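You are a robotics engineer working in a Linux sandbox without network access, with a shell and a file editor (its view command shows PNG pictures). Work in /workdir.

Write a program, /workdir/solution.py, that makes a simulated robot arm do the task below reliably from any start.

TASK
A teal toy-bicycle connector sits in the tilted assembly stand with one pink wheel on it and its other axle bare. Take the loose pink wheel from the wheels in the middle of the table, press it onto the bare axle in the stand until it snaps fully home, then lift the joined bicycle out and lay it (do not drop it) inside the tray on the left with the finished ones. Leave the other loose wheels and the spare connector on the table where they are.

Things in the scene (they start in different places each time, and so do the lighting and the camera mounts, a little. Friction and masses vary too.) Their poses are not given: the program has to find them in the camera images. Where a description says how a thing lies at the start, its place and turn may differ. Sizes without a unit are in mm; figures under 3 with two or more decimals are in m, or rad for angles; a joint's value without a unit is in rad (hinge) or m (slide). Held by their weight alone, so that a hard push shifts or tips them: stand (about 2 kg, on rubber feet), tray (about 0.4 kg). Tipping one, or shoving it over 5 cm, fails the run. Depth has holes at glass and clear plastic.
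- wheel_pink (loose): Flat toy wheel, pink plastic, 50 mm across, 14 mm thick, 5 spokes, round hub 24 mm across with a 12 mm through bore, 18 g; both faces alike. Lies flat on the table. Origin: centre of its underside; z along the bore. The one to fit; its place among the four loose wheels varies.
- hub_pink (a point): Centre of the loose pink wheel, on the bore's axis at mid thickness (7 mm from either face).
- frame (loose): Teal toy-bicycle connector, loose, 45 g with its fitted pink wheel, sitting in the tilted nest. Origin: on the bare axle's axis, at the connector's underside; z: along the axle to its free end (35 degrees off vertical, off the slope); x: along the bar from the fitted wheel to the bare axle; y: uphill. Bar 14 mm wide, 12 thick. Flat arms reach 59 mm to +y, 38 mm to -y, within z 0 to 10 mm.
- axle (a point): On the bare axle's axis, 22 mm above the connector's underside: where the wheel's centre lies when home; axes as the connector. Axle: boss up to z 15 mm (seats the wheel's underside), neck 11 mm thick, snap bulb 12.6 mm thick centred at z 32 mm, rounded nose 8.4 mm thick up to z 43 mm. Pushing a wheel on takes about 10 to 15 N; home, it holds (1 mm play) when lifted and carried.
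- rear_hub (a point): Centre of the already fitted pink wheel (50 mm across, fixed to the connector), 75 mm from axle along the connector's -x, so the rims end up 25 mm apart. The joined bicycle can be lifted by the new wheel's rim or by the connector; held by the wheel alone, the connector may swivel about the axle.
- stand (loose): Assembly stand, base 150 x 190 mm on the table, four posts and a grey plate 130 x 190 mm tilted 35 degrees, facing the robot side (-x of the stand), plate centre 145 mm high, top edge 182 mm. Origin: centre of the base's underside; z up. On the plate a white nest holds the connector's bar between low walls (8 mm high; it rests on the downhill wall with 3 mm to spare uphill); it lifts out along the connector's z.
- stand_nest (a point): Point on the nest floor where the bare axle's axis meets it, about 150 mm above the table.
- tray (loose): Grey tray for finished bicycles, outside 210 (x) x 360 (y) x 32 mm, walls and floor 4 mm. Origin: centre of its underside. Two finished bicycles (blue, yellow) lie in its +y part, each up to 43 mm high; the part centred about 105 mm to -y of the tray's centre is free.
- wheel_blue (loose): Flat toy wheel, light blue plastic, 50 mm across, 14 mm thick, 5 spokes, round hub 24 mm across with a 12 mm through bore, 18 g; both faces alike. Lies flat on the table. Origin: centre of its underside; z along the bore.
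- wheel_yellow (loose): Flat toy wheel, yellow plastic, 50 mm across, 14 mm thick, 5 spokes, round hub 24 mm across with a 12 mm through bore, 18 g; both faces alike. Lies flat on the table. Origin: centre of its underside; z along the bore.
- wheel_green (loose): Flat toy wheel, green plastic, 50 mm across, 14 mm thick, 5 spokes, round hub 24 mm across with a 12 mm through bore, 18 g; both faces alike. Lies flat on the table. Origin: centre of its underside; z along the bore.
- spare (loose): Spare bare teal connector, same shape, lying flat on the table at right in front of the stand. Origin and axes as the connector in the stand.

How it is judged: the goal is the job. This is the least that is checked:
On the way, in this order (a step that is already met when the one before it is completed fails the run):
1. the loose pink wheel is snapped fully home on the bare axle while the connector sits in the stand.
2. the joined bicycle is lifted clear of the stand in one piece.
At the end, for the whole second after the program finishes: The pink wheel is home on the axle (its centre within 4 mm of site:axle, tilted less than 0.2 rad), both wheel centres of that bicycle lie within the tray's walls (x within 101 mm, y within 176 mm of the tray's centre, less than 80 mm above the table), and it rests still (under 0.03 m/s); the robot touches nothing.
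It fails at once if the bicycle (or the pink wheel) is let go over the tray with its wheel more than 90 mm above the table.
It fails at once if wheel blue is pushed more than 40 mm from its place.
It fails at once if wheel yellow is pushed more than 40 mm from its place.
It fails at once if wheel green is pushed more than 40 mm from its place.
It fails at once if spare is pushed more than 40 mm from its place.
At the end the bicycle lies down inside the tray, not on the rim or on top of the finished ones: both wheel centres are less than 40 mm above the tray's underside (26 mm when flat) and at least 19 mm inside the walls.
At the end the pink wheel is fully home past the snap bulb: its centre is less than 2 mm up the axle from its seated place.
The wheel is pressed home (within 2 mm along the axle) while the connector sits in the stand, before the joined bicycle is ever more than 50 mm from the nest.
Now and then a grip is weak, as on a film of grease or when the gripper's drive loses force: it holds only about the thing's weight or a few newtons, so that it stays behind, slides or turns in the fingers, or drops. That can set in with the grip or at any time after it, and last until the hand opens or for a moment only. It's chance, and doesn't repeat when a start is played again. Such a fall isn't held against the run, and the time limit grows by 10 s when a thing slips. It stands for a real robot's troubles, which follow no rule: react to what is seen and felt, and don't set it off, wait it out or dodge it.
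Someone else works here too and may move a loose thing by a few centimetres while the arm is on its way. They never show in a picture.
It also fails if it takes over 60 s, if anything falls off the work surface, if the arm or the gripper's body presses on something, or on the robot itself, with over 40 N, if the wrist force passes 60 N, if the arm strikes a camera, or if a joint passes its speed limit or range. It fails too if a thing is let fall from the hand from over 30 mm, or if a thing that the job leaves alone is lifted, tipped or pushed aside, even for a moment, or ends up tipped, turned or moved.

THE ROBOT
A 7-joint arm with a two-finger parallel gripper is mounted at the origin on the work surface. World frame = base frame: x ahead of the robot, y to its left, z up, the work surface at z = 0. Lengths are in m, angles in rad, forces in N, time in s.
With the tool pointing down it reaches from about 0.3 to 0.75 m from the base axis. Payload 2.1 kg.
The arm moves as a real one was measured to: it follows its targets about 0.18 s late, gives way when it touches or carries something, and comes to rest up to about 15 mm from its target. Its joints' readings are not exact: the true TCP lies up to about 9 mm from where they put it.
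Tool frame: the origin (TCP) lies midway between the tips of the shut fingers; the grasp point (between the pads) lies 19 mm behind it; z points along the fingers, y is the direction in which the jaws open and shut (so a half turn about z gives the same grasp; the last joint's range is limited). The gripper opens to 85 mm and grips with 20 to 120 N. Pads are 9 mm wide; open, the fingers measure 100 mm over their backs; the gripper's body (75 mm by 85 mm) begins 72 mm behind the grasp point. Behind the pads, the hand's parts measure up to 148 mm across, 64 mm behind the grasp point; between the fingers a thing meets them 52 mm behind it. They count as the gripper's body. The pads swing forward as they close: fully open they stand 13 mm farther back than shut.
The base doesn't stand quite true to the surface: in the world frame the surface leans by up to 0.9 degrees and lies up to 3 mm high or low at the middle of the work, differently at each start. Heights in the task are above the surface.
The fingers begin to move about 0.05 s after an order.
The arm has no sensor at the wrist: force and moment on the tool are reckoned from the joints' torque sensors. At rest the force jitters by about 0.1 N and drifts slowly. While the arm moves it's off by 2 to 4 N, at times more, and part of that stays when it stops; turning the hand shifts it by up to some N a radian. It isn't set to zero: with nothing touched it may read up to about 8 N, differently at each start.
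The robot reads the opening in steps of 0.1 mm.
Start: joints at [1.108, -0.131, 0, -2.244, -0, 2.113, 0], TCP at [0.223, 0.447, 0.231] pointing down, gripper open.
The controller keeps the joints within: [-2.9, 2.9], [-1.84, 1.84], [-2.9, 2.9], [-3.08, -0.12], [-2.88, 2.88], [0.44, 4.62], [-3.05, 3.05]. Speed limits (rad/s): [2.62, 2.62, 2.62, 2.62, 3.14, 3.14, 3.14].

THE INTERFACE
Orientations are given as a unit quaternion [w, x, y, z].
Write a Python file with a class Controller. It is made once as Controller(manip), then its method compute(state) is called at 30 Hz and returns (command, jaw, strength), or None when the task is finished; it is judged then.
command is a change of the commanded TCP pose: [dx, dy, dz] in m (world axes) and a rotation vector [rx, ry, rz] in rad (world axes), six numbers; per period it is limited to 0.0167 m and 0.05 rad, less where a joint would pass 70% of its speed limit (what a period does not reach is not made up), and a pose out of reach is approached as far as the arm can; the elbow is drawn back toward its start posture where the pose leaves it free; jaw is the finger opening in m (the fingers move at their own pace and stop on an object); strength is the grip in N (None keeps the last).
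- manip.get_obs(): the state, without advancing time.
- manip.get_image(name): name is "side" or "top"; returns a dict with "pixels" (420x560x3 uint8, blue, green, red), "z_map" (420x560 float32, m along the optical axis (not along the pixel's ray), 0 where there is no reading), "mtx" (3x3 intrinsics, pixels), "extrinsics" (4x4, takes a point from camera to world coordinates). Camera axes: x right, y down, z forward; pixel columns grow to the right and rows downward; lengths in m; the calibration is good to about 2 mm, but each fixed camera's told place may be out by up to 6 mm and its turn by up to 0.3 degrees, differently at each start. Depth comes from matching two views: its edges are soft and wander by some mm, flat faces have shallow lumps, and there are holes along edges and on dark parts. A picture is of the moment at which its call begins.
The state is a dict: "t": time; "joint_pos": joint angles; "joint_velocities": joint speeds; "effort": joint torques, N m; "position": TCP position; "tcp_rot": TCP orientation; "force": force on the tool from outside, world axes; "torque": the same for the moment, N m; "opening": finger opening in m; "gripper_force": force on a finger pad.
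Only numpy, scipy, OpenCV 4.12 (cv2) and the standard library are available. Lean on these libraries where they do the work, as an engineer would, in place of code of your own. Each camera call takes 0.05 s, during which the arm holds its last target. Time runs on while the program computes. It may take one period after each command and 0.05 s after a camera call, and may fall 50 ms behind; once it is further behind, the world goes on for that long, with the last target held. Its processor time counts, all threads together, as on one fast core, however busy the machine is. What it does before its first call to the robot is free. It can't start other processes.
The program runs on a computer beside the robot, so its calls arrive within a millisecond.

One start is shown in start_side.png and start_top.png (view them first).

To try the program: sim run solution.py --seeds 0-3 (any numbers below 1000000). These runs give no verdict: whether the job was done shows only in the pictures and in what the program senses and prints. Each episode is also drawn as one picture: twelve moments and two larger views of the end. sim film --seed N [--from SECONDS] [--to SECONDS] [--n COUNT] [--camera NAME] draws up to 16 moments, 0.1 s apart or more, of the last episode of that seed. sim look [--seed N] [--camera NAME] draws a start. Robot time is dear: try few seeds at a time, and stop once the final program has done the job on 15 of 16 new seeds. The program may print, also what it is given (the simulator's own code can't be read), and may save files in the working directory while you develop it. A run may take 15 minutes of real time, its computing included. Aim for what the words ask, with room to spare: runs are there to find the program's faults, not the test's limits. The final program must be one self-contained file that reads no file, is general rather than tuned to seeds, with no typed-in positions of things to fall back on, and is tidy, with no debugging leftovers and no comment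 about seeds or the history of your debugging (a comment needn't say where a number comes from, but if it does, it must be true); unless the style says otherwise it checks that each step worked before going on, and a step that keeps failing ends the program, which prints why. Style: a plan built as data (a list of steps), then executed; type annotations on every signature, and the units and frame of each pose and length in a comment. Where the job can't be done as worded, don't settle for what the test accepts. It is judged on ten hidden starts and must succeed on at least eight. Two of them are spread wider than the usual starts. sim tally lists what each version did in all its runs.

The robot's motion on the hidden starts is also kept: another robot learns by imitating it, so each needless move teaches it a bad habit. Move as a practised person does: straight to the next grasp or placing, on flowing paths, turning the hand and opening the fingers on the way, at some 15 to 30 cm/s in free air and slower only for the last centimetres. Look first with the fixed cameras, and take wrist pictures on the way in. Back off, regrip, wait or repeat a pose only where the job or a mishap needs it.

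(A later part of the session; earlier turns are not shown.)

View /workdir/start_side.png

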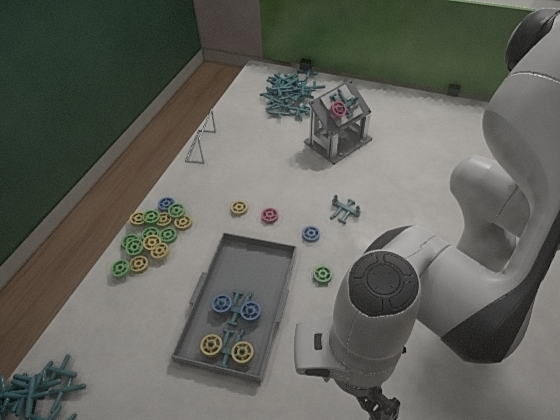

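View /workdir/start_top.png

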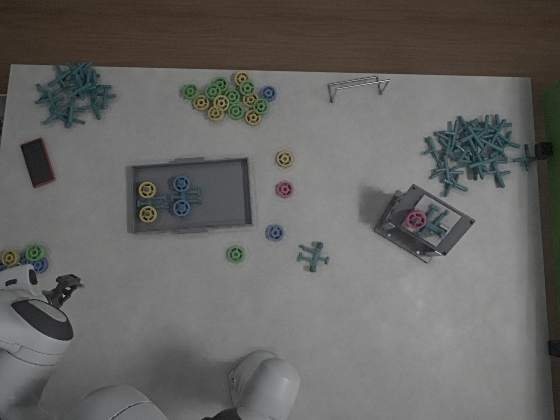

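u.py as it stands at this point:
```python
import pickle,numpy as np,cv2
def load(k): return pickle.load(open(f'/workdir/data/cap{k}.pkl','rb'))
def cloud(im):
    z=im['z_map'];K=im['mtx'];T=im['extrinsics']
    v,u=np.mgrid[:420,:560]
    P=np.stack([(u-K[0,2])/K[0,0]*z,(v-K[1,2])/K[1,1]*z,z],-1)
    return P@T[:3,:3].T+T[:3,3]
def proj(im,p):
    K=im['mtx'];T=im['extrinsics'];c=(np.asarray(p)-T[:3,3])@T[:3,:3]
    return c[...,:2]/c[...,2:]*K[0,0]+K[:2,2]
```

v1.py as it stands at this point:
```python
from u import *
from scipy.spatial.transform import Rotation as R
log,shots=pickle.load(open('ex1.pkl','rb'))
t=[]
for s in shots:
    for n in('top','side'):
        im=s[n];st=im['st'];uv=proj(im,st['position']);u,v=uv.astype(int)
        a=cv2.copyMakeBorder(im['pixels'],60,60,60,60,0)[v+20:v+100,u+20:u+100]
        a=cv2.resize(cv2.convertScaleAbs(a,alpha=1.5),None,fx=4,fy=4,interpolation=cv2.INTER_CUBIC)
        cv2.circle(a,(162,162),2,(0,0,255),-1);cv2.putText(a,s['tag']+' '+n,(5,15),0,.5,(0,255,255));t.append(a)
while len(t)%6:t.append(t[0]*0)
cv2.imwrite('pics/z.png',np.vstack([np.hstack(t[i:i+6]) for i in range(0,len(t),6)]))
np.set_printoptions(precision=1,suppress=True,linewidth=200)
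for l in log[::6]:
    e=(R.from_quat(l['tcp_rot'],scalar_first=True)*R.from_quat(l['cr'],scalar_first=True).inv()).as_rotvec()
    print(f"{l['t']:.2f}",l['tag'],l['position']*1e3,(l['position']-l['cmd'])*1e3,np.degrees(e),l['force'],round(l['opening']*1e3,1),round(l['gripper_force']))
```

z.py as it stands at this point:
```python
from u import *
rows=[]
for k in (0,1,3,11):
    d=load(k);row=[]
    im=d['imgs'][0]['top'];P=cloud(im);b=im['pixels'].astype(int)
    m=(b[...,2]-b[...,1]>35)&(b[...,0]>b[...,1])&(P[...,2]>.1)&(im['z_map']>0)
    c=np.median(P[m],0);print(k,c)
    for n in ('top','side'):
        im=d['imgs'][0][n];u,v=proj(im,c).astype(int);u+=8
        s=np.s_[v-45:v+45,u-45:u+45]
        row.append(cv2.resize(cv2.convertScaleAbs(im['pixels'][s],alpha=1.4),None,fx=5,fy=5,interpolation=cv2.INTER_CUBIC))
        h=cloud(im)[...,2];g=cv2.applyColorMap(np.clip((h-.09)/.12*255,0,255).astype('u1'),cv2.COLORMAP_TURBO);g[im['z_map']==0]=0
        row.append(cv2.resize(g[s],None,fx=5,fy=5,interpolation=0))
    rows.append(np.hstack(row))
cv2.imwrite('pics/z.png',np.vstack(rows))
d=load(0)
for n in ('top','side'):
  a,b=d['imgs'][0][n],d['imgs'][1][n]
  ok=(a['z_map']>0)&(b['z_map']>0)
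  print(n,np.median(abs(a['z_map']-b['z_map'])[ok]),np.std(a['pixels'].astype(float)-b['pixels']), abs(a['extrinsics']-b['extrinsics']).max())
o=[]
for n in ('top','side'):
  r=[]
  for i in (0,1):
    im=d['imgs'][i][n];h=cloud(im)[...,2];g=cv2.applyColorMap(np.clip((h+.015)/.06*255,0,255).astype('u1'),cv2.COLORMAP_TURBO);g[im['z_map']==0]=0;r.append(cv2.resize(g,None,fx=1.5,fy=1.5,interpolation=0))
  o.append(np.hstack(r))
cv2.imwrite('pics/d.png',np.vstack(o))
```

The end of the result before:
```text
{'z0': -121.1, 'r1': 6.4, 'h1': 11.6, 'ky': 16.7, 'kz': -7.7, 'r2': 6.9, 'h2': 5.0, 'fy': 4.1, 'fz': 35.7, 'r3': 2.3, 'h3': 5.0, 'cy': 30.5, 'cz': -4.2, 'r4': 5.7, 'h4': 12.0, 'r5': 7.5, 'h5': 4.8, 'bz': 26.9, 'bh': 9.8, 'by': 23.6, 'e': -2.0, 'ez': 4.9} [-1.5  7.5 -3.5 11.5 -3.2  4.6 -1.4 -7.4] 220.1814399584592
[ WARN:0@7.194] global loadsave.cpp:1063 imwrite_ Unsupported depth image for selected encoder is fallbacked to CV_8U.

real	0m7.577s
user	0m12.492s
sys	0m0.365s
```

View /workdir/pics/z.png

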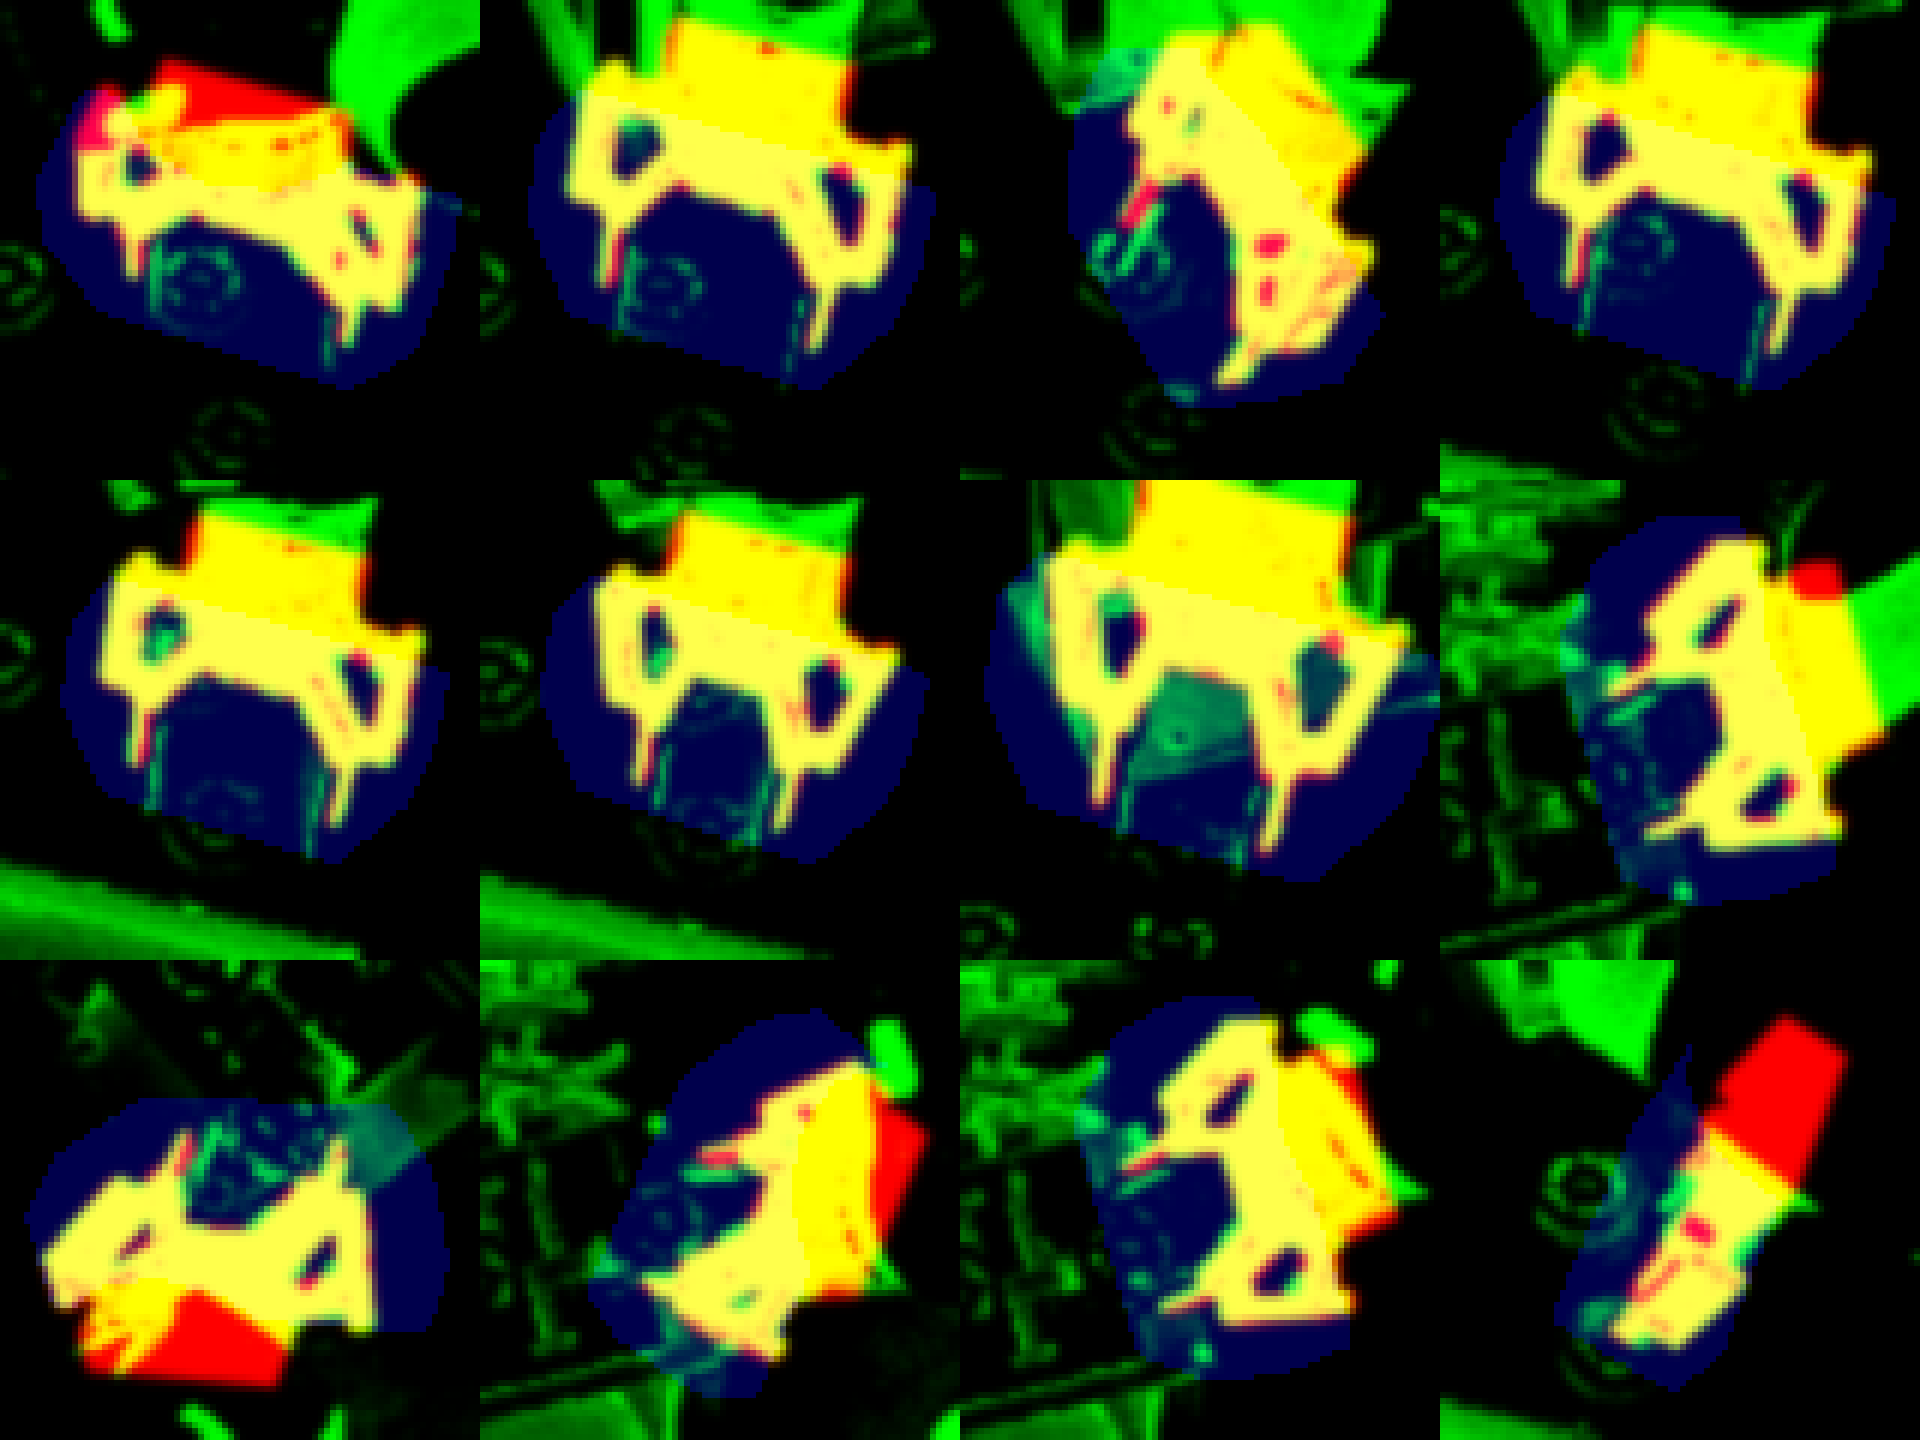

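```bash
cd /workdir; cat > part1.py <<'E'
"""Fit the loose pink wheel to the connector in the stand and lay the bicycle in the tray.

Units are m, rad, N and s unless a comment says mm or px.  Frames:
  table      the world frame levelled so that the work surface is z = 0, as the cameras see it;
             every pose and point is in this frame unless its comment names another
  tool       origin at the TCP, z along the fingers, y along the jaws' travel
  wheel      origin at a wheel's centre, z along its bore
  connector  origin under the bare axle, z along it, x from the fitted wheel to it, y uphill

The wheel is held with the hand leaning to one side, so that the fixed cameras see it next to
the axle.  Parts are located by fitting drawn silhouettes to the colour pictures.
"""
from __future__ import annotations

from collections import Counter, deque
from collections.abc import Callable, Iterator, Sequence
from dataclasses import dataclass, replace
from functools import cached_property
from itertools import product
from typing import Any

import cv2
import numpy as np
from scipy.interpolate import BPoly
from scipy.optimize import least_squares
from scipy.spatial.transform import Rotation

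cv2.setNumThreads(1)

Array = np.ndarray
Solid = list[Array]  # convex pieces, each given by its corners, (n, 3) in m
Motion = Iterator[None]  # yields once per control period

MM = 1e-3
X, Y, Z = np.eye(3)

WHEEL_RADIUS = 25 * MM
WHEEL_THICKNESS = 14 * MM
WHEELBASE = 75 * MM
SEAT = 22 * MM  # connector z of the centre of a wheel that is home
ON_BULB = 41 * MM  # connector z of a wheel's centre when its bore meets the snap bulb
ON_NOSE = 50 * MM  # connector z of a wheel's centre when its underside reaches the axle's tip
NEST_HEIGHT = 150 * MM  # table z of the connector's origin
SLOPE = np.radians(35)  # of the stand's plate
TRAY_HALF = np.array([103, 178]) * MM  # tray x, y from its centre to the middle of its walls
TRAY_HEIGHT = 32 * MM
TRAY_FLOOR = 4 * MM


class Mishap(Exception):
    """A step did not work; the message says what was seen or felt."""


# ---------------------------------------------------------------- geometry

@dataclass(frozen=True)
class Pose:
    """A frame's origin (m) and axes (columns of a rotation matrix) in its parent frame."""

    origin: Array
    axes: Array

    def __call__(self, points: Array) -> Array:
        """Take points (m) from this frame to the parent frame."""
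        return points @ self.axes.T + self.origin

    def __matmul__(self, other: Pose) -> Pose:
        return Pose(self(other.origin), self.axes @ other.axes)

    def inverse(self) -> Pose:
        return Pose(-self.origin @ self.axes, self.axes.T)

    def moved(self, shift: Array) -> Pose:
        """The same pose shifted by a vector (m, parent frame)."""
        return Pose(self.origin + shift, self.axes)

    def place(self, solid: Solid) -> Solid:
        return [self(piece) for piece in solid]


def turn(rotvec: Array) -> Array:
    """Rotation matrix of a rotation vector (rad)."""
    return cv2.Rodrigues(np.asarray(rotvec, float))[0]


def turn_between(start: Array, end: Array) -> Array:
    """Rotation vector (rad, parent frame) that takes one set of axes to another."""
    return Rotation.from_matrix(end @ start.T).as_rotvec()


def tip_towards(normal: Array) -> Array:
    """The least rotation that takes z to a unit vector."""
    return Rotation.align_vectors([normal], [Z])[0].as_matrix()


def length(vector: Array) -> float:
    return float(np.linalg.norm(vector))


def heading(vector: Array) -> float:
    """Angle (rad) of a vector about z, from x."""
    return float(np.arctan2(vector[1], vector[0]))


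def wrap(angle: float, period: float = 2 * np.pi) -> float:
    return (angle + period / 2) % period - period / 2


def capped(vector: Array, most: float) -> Array:
    return vector * min(1.0, most / max(length(vector), 1e-12))


def box(x: Sequence[float], y: Sequence[float], z: Sequence[float]) -> Array:
    """Corners (m) of a box given by its ranges in mm."""
    return np.array(list(product(x, y, z))) * MM


def ring(radius: float, count: int) -> Array:
    angles = np.arange(count) * 2 * np.pi / count
    return radius * np.c_[np.cos(angles), np.sin(angles)]


def cylinder(x: float, radius: float, z: Sequence[float], count: int = 12) -> Array:
    """Corners (m) of an upright cylinder on the x axis, given in mm."""
    return np.array([(x + u, v, w) for u, v in ring(radius, count) for w in z]) * MM


WHEEL = [cylinder(0, 25, (-7, 7), 32)]  # wheel frame
WHEEL_FACE = [cylinder(0, 25, (7,), 32)]  # wheel frame
FITTED_WHEEL = Pose(np.array([-WHEELBASE, 0, SEAT]), np.eye(3))  # connector frame
CONNECTOR = [  # connector frame, mm; the arms' outlines are measured from pictures
    box((-75, 0), (-7, 7), (0, 12)),
    box((-56, -47), (0, 48), (1, 9)), box((-65, -39), (44, 53), (1, 9)),
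    box((-28, -19), (0, 46), (1, 9)), box((-24, -17), (43, 59), (1, 9)),
    box((-42, -33), (-32, 0), (1, 9)), box((-49.5, -25.5), (-37, -28), (1, 9)),
    cylinder(0, 9.5, (0, 15)), cylinder(0, 5.8, (15, 35)), cylinder(0, 4.2, (35, 42)),
    cylinder(-75, 9.5, (0, 15))]
FITTED_NOSE = [cylinder(-75, 5.5, (29, 41))]  # connector frame: what shows above the fitted wheel


def link_reach(opening: float) -> float:
    """Tool z (m) that the fingers' swinging links span at a jaw opening (m)."""
    return float(np.sqrt((57.5 * MM) ** 2 - (opening / 2 - 5.7 * MM) ** 2))


def pad_setback(opening: float) -> float:
    """How far (m) the fingertips stand behind the TCP at a jaw opening (m)."""
    return link_reach(0.0) - link_reach(opening)


def hand_links(opening: float) -> Solid:
    """The black parts of the gripper (tool frame); sizes in mm, fitted to pictures of it."""
    span = np.array([opening / 2 / MM - 5.7, link_reach(opening) / MM])
    root, drive = np.array([13.2, -118.5]), np.array([30.6, -124.5])
    knuckle = root + span
    heel = knuckle + (16.7, -7.7)
    swing = heading(span) - np.arctan2(44, 37)
    crank = drive + turn(swing * Z)[:2, :2] @ (30.5, -4.2)
    bars = [(root, knuckle, 6.4, 11.6), (knuckle, heel, 6.9, 5.0), (heel, crank, 5.7, 12.0),
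            (knuckle + (4.1, 0), knuckle + (1, 35.7), 2.3, 5.0), (drive, crank + (-2, 4.9), 7.5, 4.8)]
    outlines = [(np.vstack([a + ring(r, 8), b + ring(r, 8)]), half) for a, b, r, half in bars]
    outlines.append((np.array([(0, -91.6), (23.6, -91.6), (38, -126), (38, -158), (0, -158)]), 9.8))
    return [np.array([(x, side * y, z) for y, z in outline for x in (-half, half)]) * MM
            for outline, half in outlines for side in (-1, 1)]


def hand_pads(opening: float) -> Solid:
    """The two finger pads (tool frame)."""
    inner, tip = opening / 2 / MM, -pad_setback(opening) / MM
    return [box((-4.5, 4.5), (side * inner, side * (inner + 7.5)), (tip - 50, tip)) for side in (-1, 1)]


# ---------------------------------------------------------------- pictures

@dataclass(frozen=True)
class View:
    """One picture, with the camera's pose and what the robot read at that moment."""

    pixels: Array
    depth: Array  # m along the optical axis, 0 in holes
    intrinsics: Array  # px
    camera: Pose
    tool: Pose  # as the joints give it
    opening: float  # m

    def project(self, points: Array) -> Array:
        """Column and row (px) of points (m)."""
        local = (points - self.camera.origin) @ self.camera.axes
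        return local[..., :2] / local[..., 2:] * self.intrinsics[0, 0] + self.intrinsics[:2, 2]

    def ray(self, pixel: Array) -> Array:
        """Direction through a pixel, scaled to 1 m along the optical axis."""
        flat = (pixel - self.intrinsics[:2, 2]) / self.intrinsics[0, 0]
        return flat @ self.camera.axes[:, :2].T + self.camera.axes[:, 2]

    def on_plane(self, pixel: Array, point: Array, normal: Array) -> Array:
        """Where (m) a pixel's ray meets the plane through a point."""
        ray = self.ray(pixel)
        return self.camera.origin + ray * ((point - self.camera.origin) @ normal / (ray @ normal))[..., None]

    def points(self, mask: Array) -> Array:
        """The points (m) that depth gives for the pixels of a mask."""
        rows, columns = np.nonzero(mask & (self.depth > 0))
        return self.camera.origin + self.ray(np.c_[columns, rows]) * self.depth[rows, columns, None]

    def cloud(self, stride: int) -> Array:
        """The points (m) of every stride-th row and column."""
        mask = np.zeros(self.depth.shape, bool)
        mask[::stride, ::stride] = True
        return self.points(mask)

    @cached_property
    def white(self) -> Array:
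        """Blue, green and red of the work surface, which fills most of the picture's middle."""
        return np.percentile(self.pixels[100:320:6, 140:420:6].reshape(-1, 3), 65, axis=0)

    @cached_property
    def balanced(self) -> Array:
        """The picture as a share of the work surface's colour."""
        return cv2.transform(self.pixels.astype(np.float32), np.diag(1 / self.white))

    @cached_property
    def pink(self) -> Array:
        """About 0.6 on pink, negative on teal and green, about 0 on grey, yellow and blue."""
        return cv2.transform(self.balanced, np.array([[0.35, -1.35, 1.0]]))


@dataclass(frozen=True)
class Patch:
    """A square window of a view, in which solids are drawn to be compared with the picture."""

    view: View
    corner: Array  # column and row, px
    size: int  # px

    @staticmethod
    def around(view: View, centre: Array, radius: float) -> Patch:
        """The window that holds a ball with this centre and radius (m)."""
        half = int(radius * view.intrinsics[0, 0] / length(centre - view.camera.origin)) + 1
        corner = np.clip(view.project(centre).astype(int) - half, 0, np.array(view.depth.shape[::-1]) - 2 * half)
        return Patch(view, corner, 2 * half)

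    def crop(self, image: Array) -> Array:
        column, row = self.corner
        return image[row:row + self.size, column:column + self.size]

    def draw(self, layers: Sequence[Solid], blur: float = 0.0) -> list[Array]:
        """The share of each pixel that each layer covers; later layers hide earlier ones."""
        fine = 5
        canvas = np.zeros((self.size * fine,) * 2, np.uint8)
        for label, solid in enumerate(layers, 1):
            for piece in solid:
                corners = ((self.view.project(piece) - self.corner + 0.5) * fine - 0.5) * 16
                cv2.fillConvexPoly(canvas, cv2.convexHull(corners.astype(np.int32)), label, cv2.LINE_8, 4)
        shares = [cv2.resize(cv2.inRange(canvas, label, label), (self.size,) * 2, interpolation=cv2.INTER_AREA)
                  / np.float32(255) for label in range(1, len(layers) + 1)]
        return [cv2.GaussianBlur(share, (0, 0), blur) for share in shares] if blur else shares

    def near(self, solid: Solid, margin: int) -> Array:
        """Mask of the pixels within a margin (px) of a solid."""
        disc = cv2.getStructuringElement(cv2.MORPH_ELLIPSE, (2 * margin + 1,) * 2)
        return cv2.dilate(self.draw([solid])[0], disc) > 0.3

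    def colour_misfit(self, layers: Sequence[Solid], mask: Array) -> Array:
        """What is left of the pink channel once each layer is given its best-fitting tint."""
        seen = self.crop(self.view.pink)[mask]
        basis = np.column_stack([share[mask] for share in self.draw(layers, COLOUR_BLUR)] + [np.ones(len(seen))])
        tints = np.linalg.solve(basis.T @ basis + 1e-3 * np.eye(basis.shape[1]), basis.T @ seen)
        return basis @ tints - seen


COLOUR_BLUR = 1.3  # px; the cameras blur colour more than brightness
PINK = 0.25  # the pink channel above which a pixel is on a pink wheel


def best_fit(misfit: Callable[[Array], Array], steps: Sequence[float]) -> Array:
    """The change of parameters that best explains the pictures; each step moves things by about 1 mm."""
    def slopes(x: Array) -> Array:
        return np.column_stack([(misfit((x + e) * steps) - misfit((x - e) * steps)) / 2 for e in np.eye(len(x))])

    start = np.zeros(len(steps))
    return least_squares(lambda x: misfit(x * steps), start, slopes, loss="soft_l1", f_scale=0.05,
                         x_scale=4.0, ftol=3e-3, max_nfev=6).x * steps


def table_plane(view: View) -> Array:
    """Slopes along x and y and height (m) of the work surface, in the frame of the view's camera pose."""
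    points = view.cloud(4)
    points = points[(np.abs(points[:, 2]) < 0.03) & (np.abs(np.hypot(*points[:, :2].T) - 0.45) < 0.27)]
    basis = np.c_[points[:, :2], np.ones(len(points))]
    close = np.ones(len(points), bool)
    for tolerance in np.array([10, 5, 4, 4]) * MM:
        plane = np.linalg.lstsq(basis[close], points[close, 2], rcond=None)[0]
        close = np.abs(basis @ plane - points[:, 2]) < tolerance
    return plane


def plane_frame(plane: Array) -> Pose:
    """A frame that lies in a plane given by its slopes and height (m)."""
    normal = np.array([-plane[0], -plane[1], 1.0])
    return Pose(plane[2] * Z, tip_towards(normal / length(normal)))


@dataclass(frozen=True)
class Blob:
    """A pink wheel, or a part of one, in a picture."""

    pixel: Array  # column and row of its middle, px
    centre: Array  # m, from depth, so only good to some mm
    share: float  # its area over that of a wheel seen face on


def pink_blobs(view: View) -> list[Blob]:
    red = view.balanced[..., 2]
    mask = (view.pink > PINK) & (view.balanced[..., 0] > 0.4 * red)
    count, labels, stats, middles = cv2.connectedComponentsWithStats(mask.astype(np.uint8))
    blobs = []
    for label in np.nonzero(stats[1:count, cv2.CC_STAT_AREA] > 30)[0] + 1:
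        depths = view.depth[labels == label]
        if np.any(depths > 0):
            depth = np.median(depths[depths > 0]) + WHEEL_THICKNESS / 4
            centre = view.camera.origin + view.ray(middles[label]) * depth
            share = len(depths) / (np.pi * (WHEEL_RADIUS * view.intrinsics[0, 0] / depth) ** 2)
            if centre[2] > -0.02 and share < 1.6:
                blobs.append(Blob(middles[label], centre, share))
    return blobs


def nest_pose(x: float, y: float, yaw: float) -> Pose:
    """The connector in the stand, from its origin (m) and the heading (rad) of its x axis."""
    return Pose(np.array([x, y, NEST_HEIGHT]), turn(yaw * Z) @ turn(SLOPE * X))


def connector_layers(connector: Pose) -> list[Solid]:
    wheel = connector @ FITTED_WHEEL
    return [connector.place(CONNECTOR), wheel.place(WHEEL), wheel.place(WHEEL_FACE), connector.place(FITTED_NOSE)]


def guess_connector(view: View, fitted: Blob) -> Pose:
    """A rough pose of the connector in the stand, from where its teal lies beside the fitted wheel."""
    teal_middle = np.array([-31, 12, 8]) * MM  # connector frame
    level = nest_pose(0, 0, 0)
    teal = view.points(view.pink < -0.08)
    teal = teal[(np.linalg.norm(teal - fitted.centre, axis=1) < 0.11) & (teal[:, 2] > 0.11)]
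    if len(teal) < 30:
        raise Mishap("no connector is to be seen in the stand")
    hub = view.on_plane(fitted.pixel, level(FITTED_WHEEL.origin), Z)
    middle = view.on_plane(view.project(teal).mean(axis=0), level(teal_middle), Z)
    yaw = heading(middle - hub) - heading(level.axes @ (teal_middle - FITTED_WHEEL.origin))
    return nest_pose(*(hub - nest_pose(0, 0, yaw)(FITTED_WHEEL.origin))[:2], yaw)


def fit_connector(view: View, guess: Pose, hidden_by: Solid) -> Pose:
    """The pose of the connector in the stand that best matches one picture."""
    patch = Patch.around(view, guess(np.array([-42, 8, 15]) * MM), 80 * MM)
    start = np.r_[guess.origin[:2], heading(guess.axes[:, 0])]
    mask = patch.near(sum(connector_layers(guess), []), 3) & ~patch.near(hidden_by, 3)
    change = best_fit(lambda d: patch.colour_misfit(connector_layers(nest_pose(*(start + d))), mask),
                      (MM, MM, 0.02))
    return nest_pose(*(start + change))


def find_tray(points: Array) -> Pose:
    """The tray's pose, by sliding the outline of its rim over a height map of the points (m)."""
    cell, reach = 8 * MM, 0.9
    raised = points[(points[:, 2] > 14 * MM) & (points[:, 2] < TRAY_HEIGHT + 8 * MM)]
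    edges = np.arange(-reach, reach, cell)
    seen = (np.histogram2d(*raised[:, :2].T, (edges[edges > 0], edges))[0] > 0).astype(np.float32)
    half, matches = 30, []
    for yaw in np.radians(np.arange(-40, 41, 4)):
        stamp = np.zeros((2 * half + 1,) * 2, np.float32)
        for grow, weight, width in ((20 * MM, -0.3, 2), (-20 * MM, -0.3, 2), (0.0, 1.0, 1)):
            corners = (TRAY_HALF + grow) * [(1, 1), (1, -1), (-1, -1), (-1, 1)] @ turn(yaw * Z)[:2, :2].T
            cv2.polylines(stamp, [np.int32(np.round(corners[:, ::-1] / cell + half))], True, weight, width)
        _, score, _, (column, row) = cv2.minMaxLoc(cv2.matchTemplate(seen, stamp, cv2.TM_CCORR))
        matches.append((score, edges[edges > 0][row + half] + cell / 2, edges[column + half] + cell / 2, yaw))
    score, x, y, yaw = max(matches)
    if score < 30:
        raise Mishap("the tray is not to be seen")
    return refine_tray(raised, Pose(np.array([x, y, 0.0]), turn(yaw * Z)))


def refine_tray(raised: Array, guess: Pose) -> Pose:
    """The tray's pose that puts its walls on the nearby raised points (m)."""
    def moved(change: Array) -> Pose:
        return guess @ Pose(np.r_[change[:2], 0], turn(change[2] * Z))

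    def off_wall(change: Array, points: Array) -> Array:
        return (np.abs(moved(change).inverse()(points)[:, :2]) - TRAY_HALF).max(axis=1)

    rim = raised[np.abs(off_wall(np.zeros(3), raised)) < 15 * MM]
    return moved(least_squares(off_wall, np.zeros(3), args=(rim,), loss="cauchy", f_scale=4 * MM, max_nfev=12).x)
E
cat > t1.py <<'E'
import time,part1 as S
from part1 import *
from u import load
np.set_printoptions(precision=1,suppress=True,linewidth=200)
def views(d):
    o={}
    for n in('top','side'):
        im=d[n];T=im['extrinsics'];v=View(im['pixels'],im['z_map'],im['mtx'],Pose(T[:3,3],T[:3,:3]),None,0)
        o[n]=replace(v,camera=plane_frame(table_plane(v)).inverse()@v.camera)
    return o
if __name__=='__main__':
  t=[];tr=[]
  for k in range(12):
    V=views(load(k)['imgs'][0]);s=f'{k} '
    for n,v in V.items():
        t0=time.process_time();B=pink_blobs(v);t1=time.process_time();f=max(B,key=lambda b:b.centre[2]);g=guess_connector(v,f);c=fit_connector(v,g,[]);t2=time.process_time();c2=fit_connector(v,c,[])
        s+=f"\n  {n} {[(round(b.centre[2]*1e3),round(b.share,2)) for b in B]} {(g.origin-c.origin)[:2]*1e3} {np.degrees(heading(g.axes[:,0])-heading(c.axes[:,0])):.1f} | {c.origin[:2]*1e3} {(c2.origin-c.origin)[:2]*1e3} {np.degrees(heading(c.axes[:,0])):.2f} {np.degrees(heading(c2.axes[:,0])):.2f} t {(t1-t0)*1e3:.0f} {(t2-t1)*1e3:.0f}"
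        w=min(B,key=lambda b:b.centre[2]);s+=f' loose-rear {(v.on_plane(w.pixel,.007*Z,Z)-c2.origin)[:2]*1e3}'
        p=Patch.around(v,c2(np.array([-42,8,15])*MM),.08);m=p.near(sum(connector_layers(c2),[]),3);r=np.zeros(m.shape);r[m]=p.colour_misfit(connector_layers(c2),m)
        t.append(np.hstack([cv2.resize(np.clip(128+a,0,255).astype('u1'),(240,240),interpolation=0) for a in(p.crop(v.pink)*180,r*600)]))
        t0=time.process_time()
        try:
            T=find_tray(v.cloud(2));s+=f' tray {(T.origin-c2.origin)[:2]*1e3} {np.degrees(heading(T.axes[:,0])):.1f} {(time.process_time()-t0)*1e3:.0f}ms'
            if n=='top':
                a=v.pixels.copy();cv2.polylines(a,[v.project(T(np.c_[TRAY_HALF*[(1,1),(1,-1),(-1,-1),(-1,1)],[.032]*4])).round().astype('i4')],True,(0,0,255));tr.append(a[100:320,20:300])
        except Mishap as e:s+=str(e)
    print(s)
  cv2.imwrite('pics/z.png',np.vstack([np.hstack(t[i:i+4]) for i in range(0,24,4)]))
  cv2.imwrite('pics/d.png',np.vstack([np.hstack(tr[i:i+4]) for i in range(0,12,4)]))
E
OPENBLAS_NUM_THREADS=1 python3 t1.py
```

View /workdir/pics/z.png

View /workdir/pics/d.png

```text
0 
  top [(161, np.float64(0.77)), (3, np.float64(0.61))] [-4.1  3.8] -5.0 | [ 480.3 -266.1] [ 0.2 -0.1] -139.62 -139.57 t 7 30 loose-rear [-46.1 298.6] tray [-40.5 541.5] 4.0 20ms
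  side [(165, np.float64(0.85)), (9, np.float64(0.75))] [-6.7  7.8] -7.8 | [ 473.7 -264.6] [ 0.1 -0.1] -139.76 -139.68 t 6 40 loose-rear [-50.  297.1] tray [-40.8 538.4] 4.5 18ms
1 
  top [(166, np.float64(0.69)), (4, np.float64(0.82))] [2.7 2.6] -1.2 | [ 584.5 -323.9] [ 0.1 -0. ] -96.53 -96.44 t 5 29 loose-rear [-98.5 318.3] tray [-195.2  701.2] -1.3 17ms
  side [(167, np.float64(0.62)), (4, np.float64(0.84))] [2.4 6.3] 0.2 | [ 581.2 -317. ] [0. 0.] -97.14 -97.14 t 4 36 loose-rear [-96.9 316.3] tray [-193.2  694.1] -1.5 17ms
2 
  top [(162, np.float64(0.68)), (2, np.float64(0.83))] [-2.4  2.1] -3.6 | [ 552.1 -303.4] [0. 0.] -119.52 -119.53 t 4 26 loose-rear [-73.  171.8] tray [-61.7 645.8] 1.2 18ms
  side [(165, np.float64(0.71)), (6, np.float64(0.8))] [-3.2  3.8] -3.2 | [ 554.5 -295.2] [-0.  0.] -119.40 -119.41 t 4 27 loose-rear [-73.8 169.8] tray [-63.3 637.8] 1.0 18ms
3 
  top [(165, np.float64(0.68)), (7, np.float64(0.76))] [1.1 0.8] -1.1 | [ 477.2 -421.6] [-0.4 -0. ] -91.81 -92.12 t 5 24 loose-rear [-43.9 470.1] tray [ 60.2 878.7] 3.4 17ms
  side [(170, np.float64(0.52)), (6, np.float64(0.84))] [8.  2.8] 4.3 | [ 480.9 -432. ] [-0.8  0.1] -92.12 -92.67 t 4 36 loose-rear [-45.2 470. ] tray [ 60.4 876.7] 4.1 18ms
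4 
  top [(160, np.float64(0.77)), (3, np.float64(0.74))] [-0.9  1.3] -1.5 | [ 568.8 -271.9] [ 0. -0.] -126.64 -126.63 t 4 15 loose-rear [ 72.8 333.3] tray [-160.2  600.6] 4.7 15ms
  side [(165, np.float64(0.36)), (6, np.float64(0.53))] [-0.5  5. ] -2.6 | [ 574.9 -271.5] [0. 0.] -127.65 -127.63 t 3 32 loose-rear [ 69.7 333.3] tray [-162.6  601.1] 5.9 17ms
5 
  top [(163, np.float64(0.84)), (2, np.float64(0.86))] [-1.2  1.1] -1.3 | [ 502.8 -278.4] [ 0. -0.] -105.92 -105.92 t 6 24 loose-rear [ 19.2 315.6] tray [-93.  726.1] 2.0 18ms
  side [(166, np.float64(0.79)), (6, np.float64(0.88))] [0.1 1.3] -0.3 | [ 506.  -275.7] [0. 0.] -105.71 -105.71 t 4 21 loose-rear [ 16.6 315. ] tray [-95.9 722.6] 1.7 14ms
6 
  top [(171, np.float64(0.18)), (5, np.float64(0.32))] [-11.9  10.5] -20.9 | [ 532.1 -389.2] [ 0.3 -0. ] -113.29 -112.98 t 5 40 loose-rear [ 10.9 267. ] tray [  4.3 780.4] -5.8 13ms
  side [(167, np.float64(0.7)), (7, np.float64(0.65))] [-2.1  1. ] -2.2 | [ 531.3 -377.2] [0. 0.] -114.08 -114.08 t 5 24 loose-rear [ 12.  265.4] tray [  8.2 774. ] -6.4 23ms
Traceback (most recent call last):
  File "/workdir/t1.py", line 16, in <module>
    t0=time.process_time();B=pink_blobs(v);t1=time.process_time();f=max(B,key=lambda b:b.centre[2]);g=guess_connector(v,f);c=fit_connector(v,g,[]);t2=time.process_time();c2=fit_connector(v,c,[])
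                                                                                                      ~~~~~~~~~~~~~~~^^^^^
  File "/workdir/part1.py", line 346, in guess_connector
    raise Mishap("no connector is to be seen in the stand")
part1.Mishap: no connector is to be seen in the stand
```

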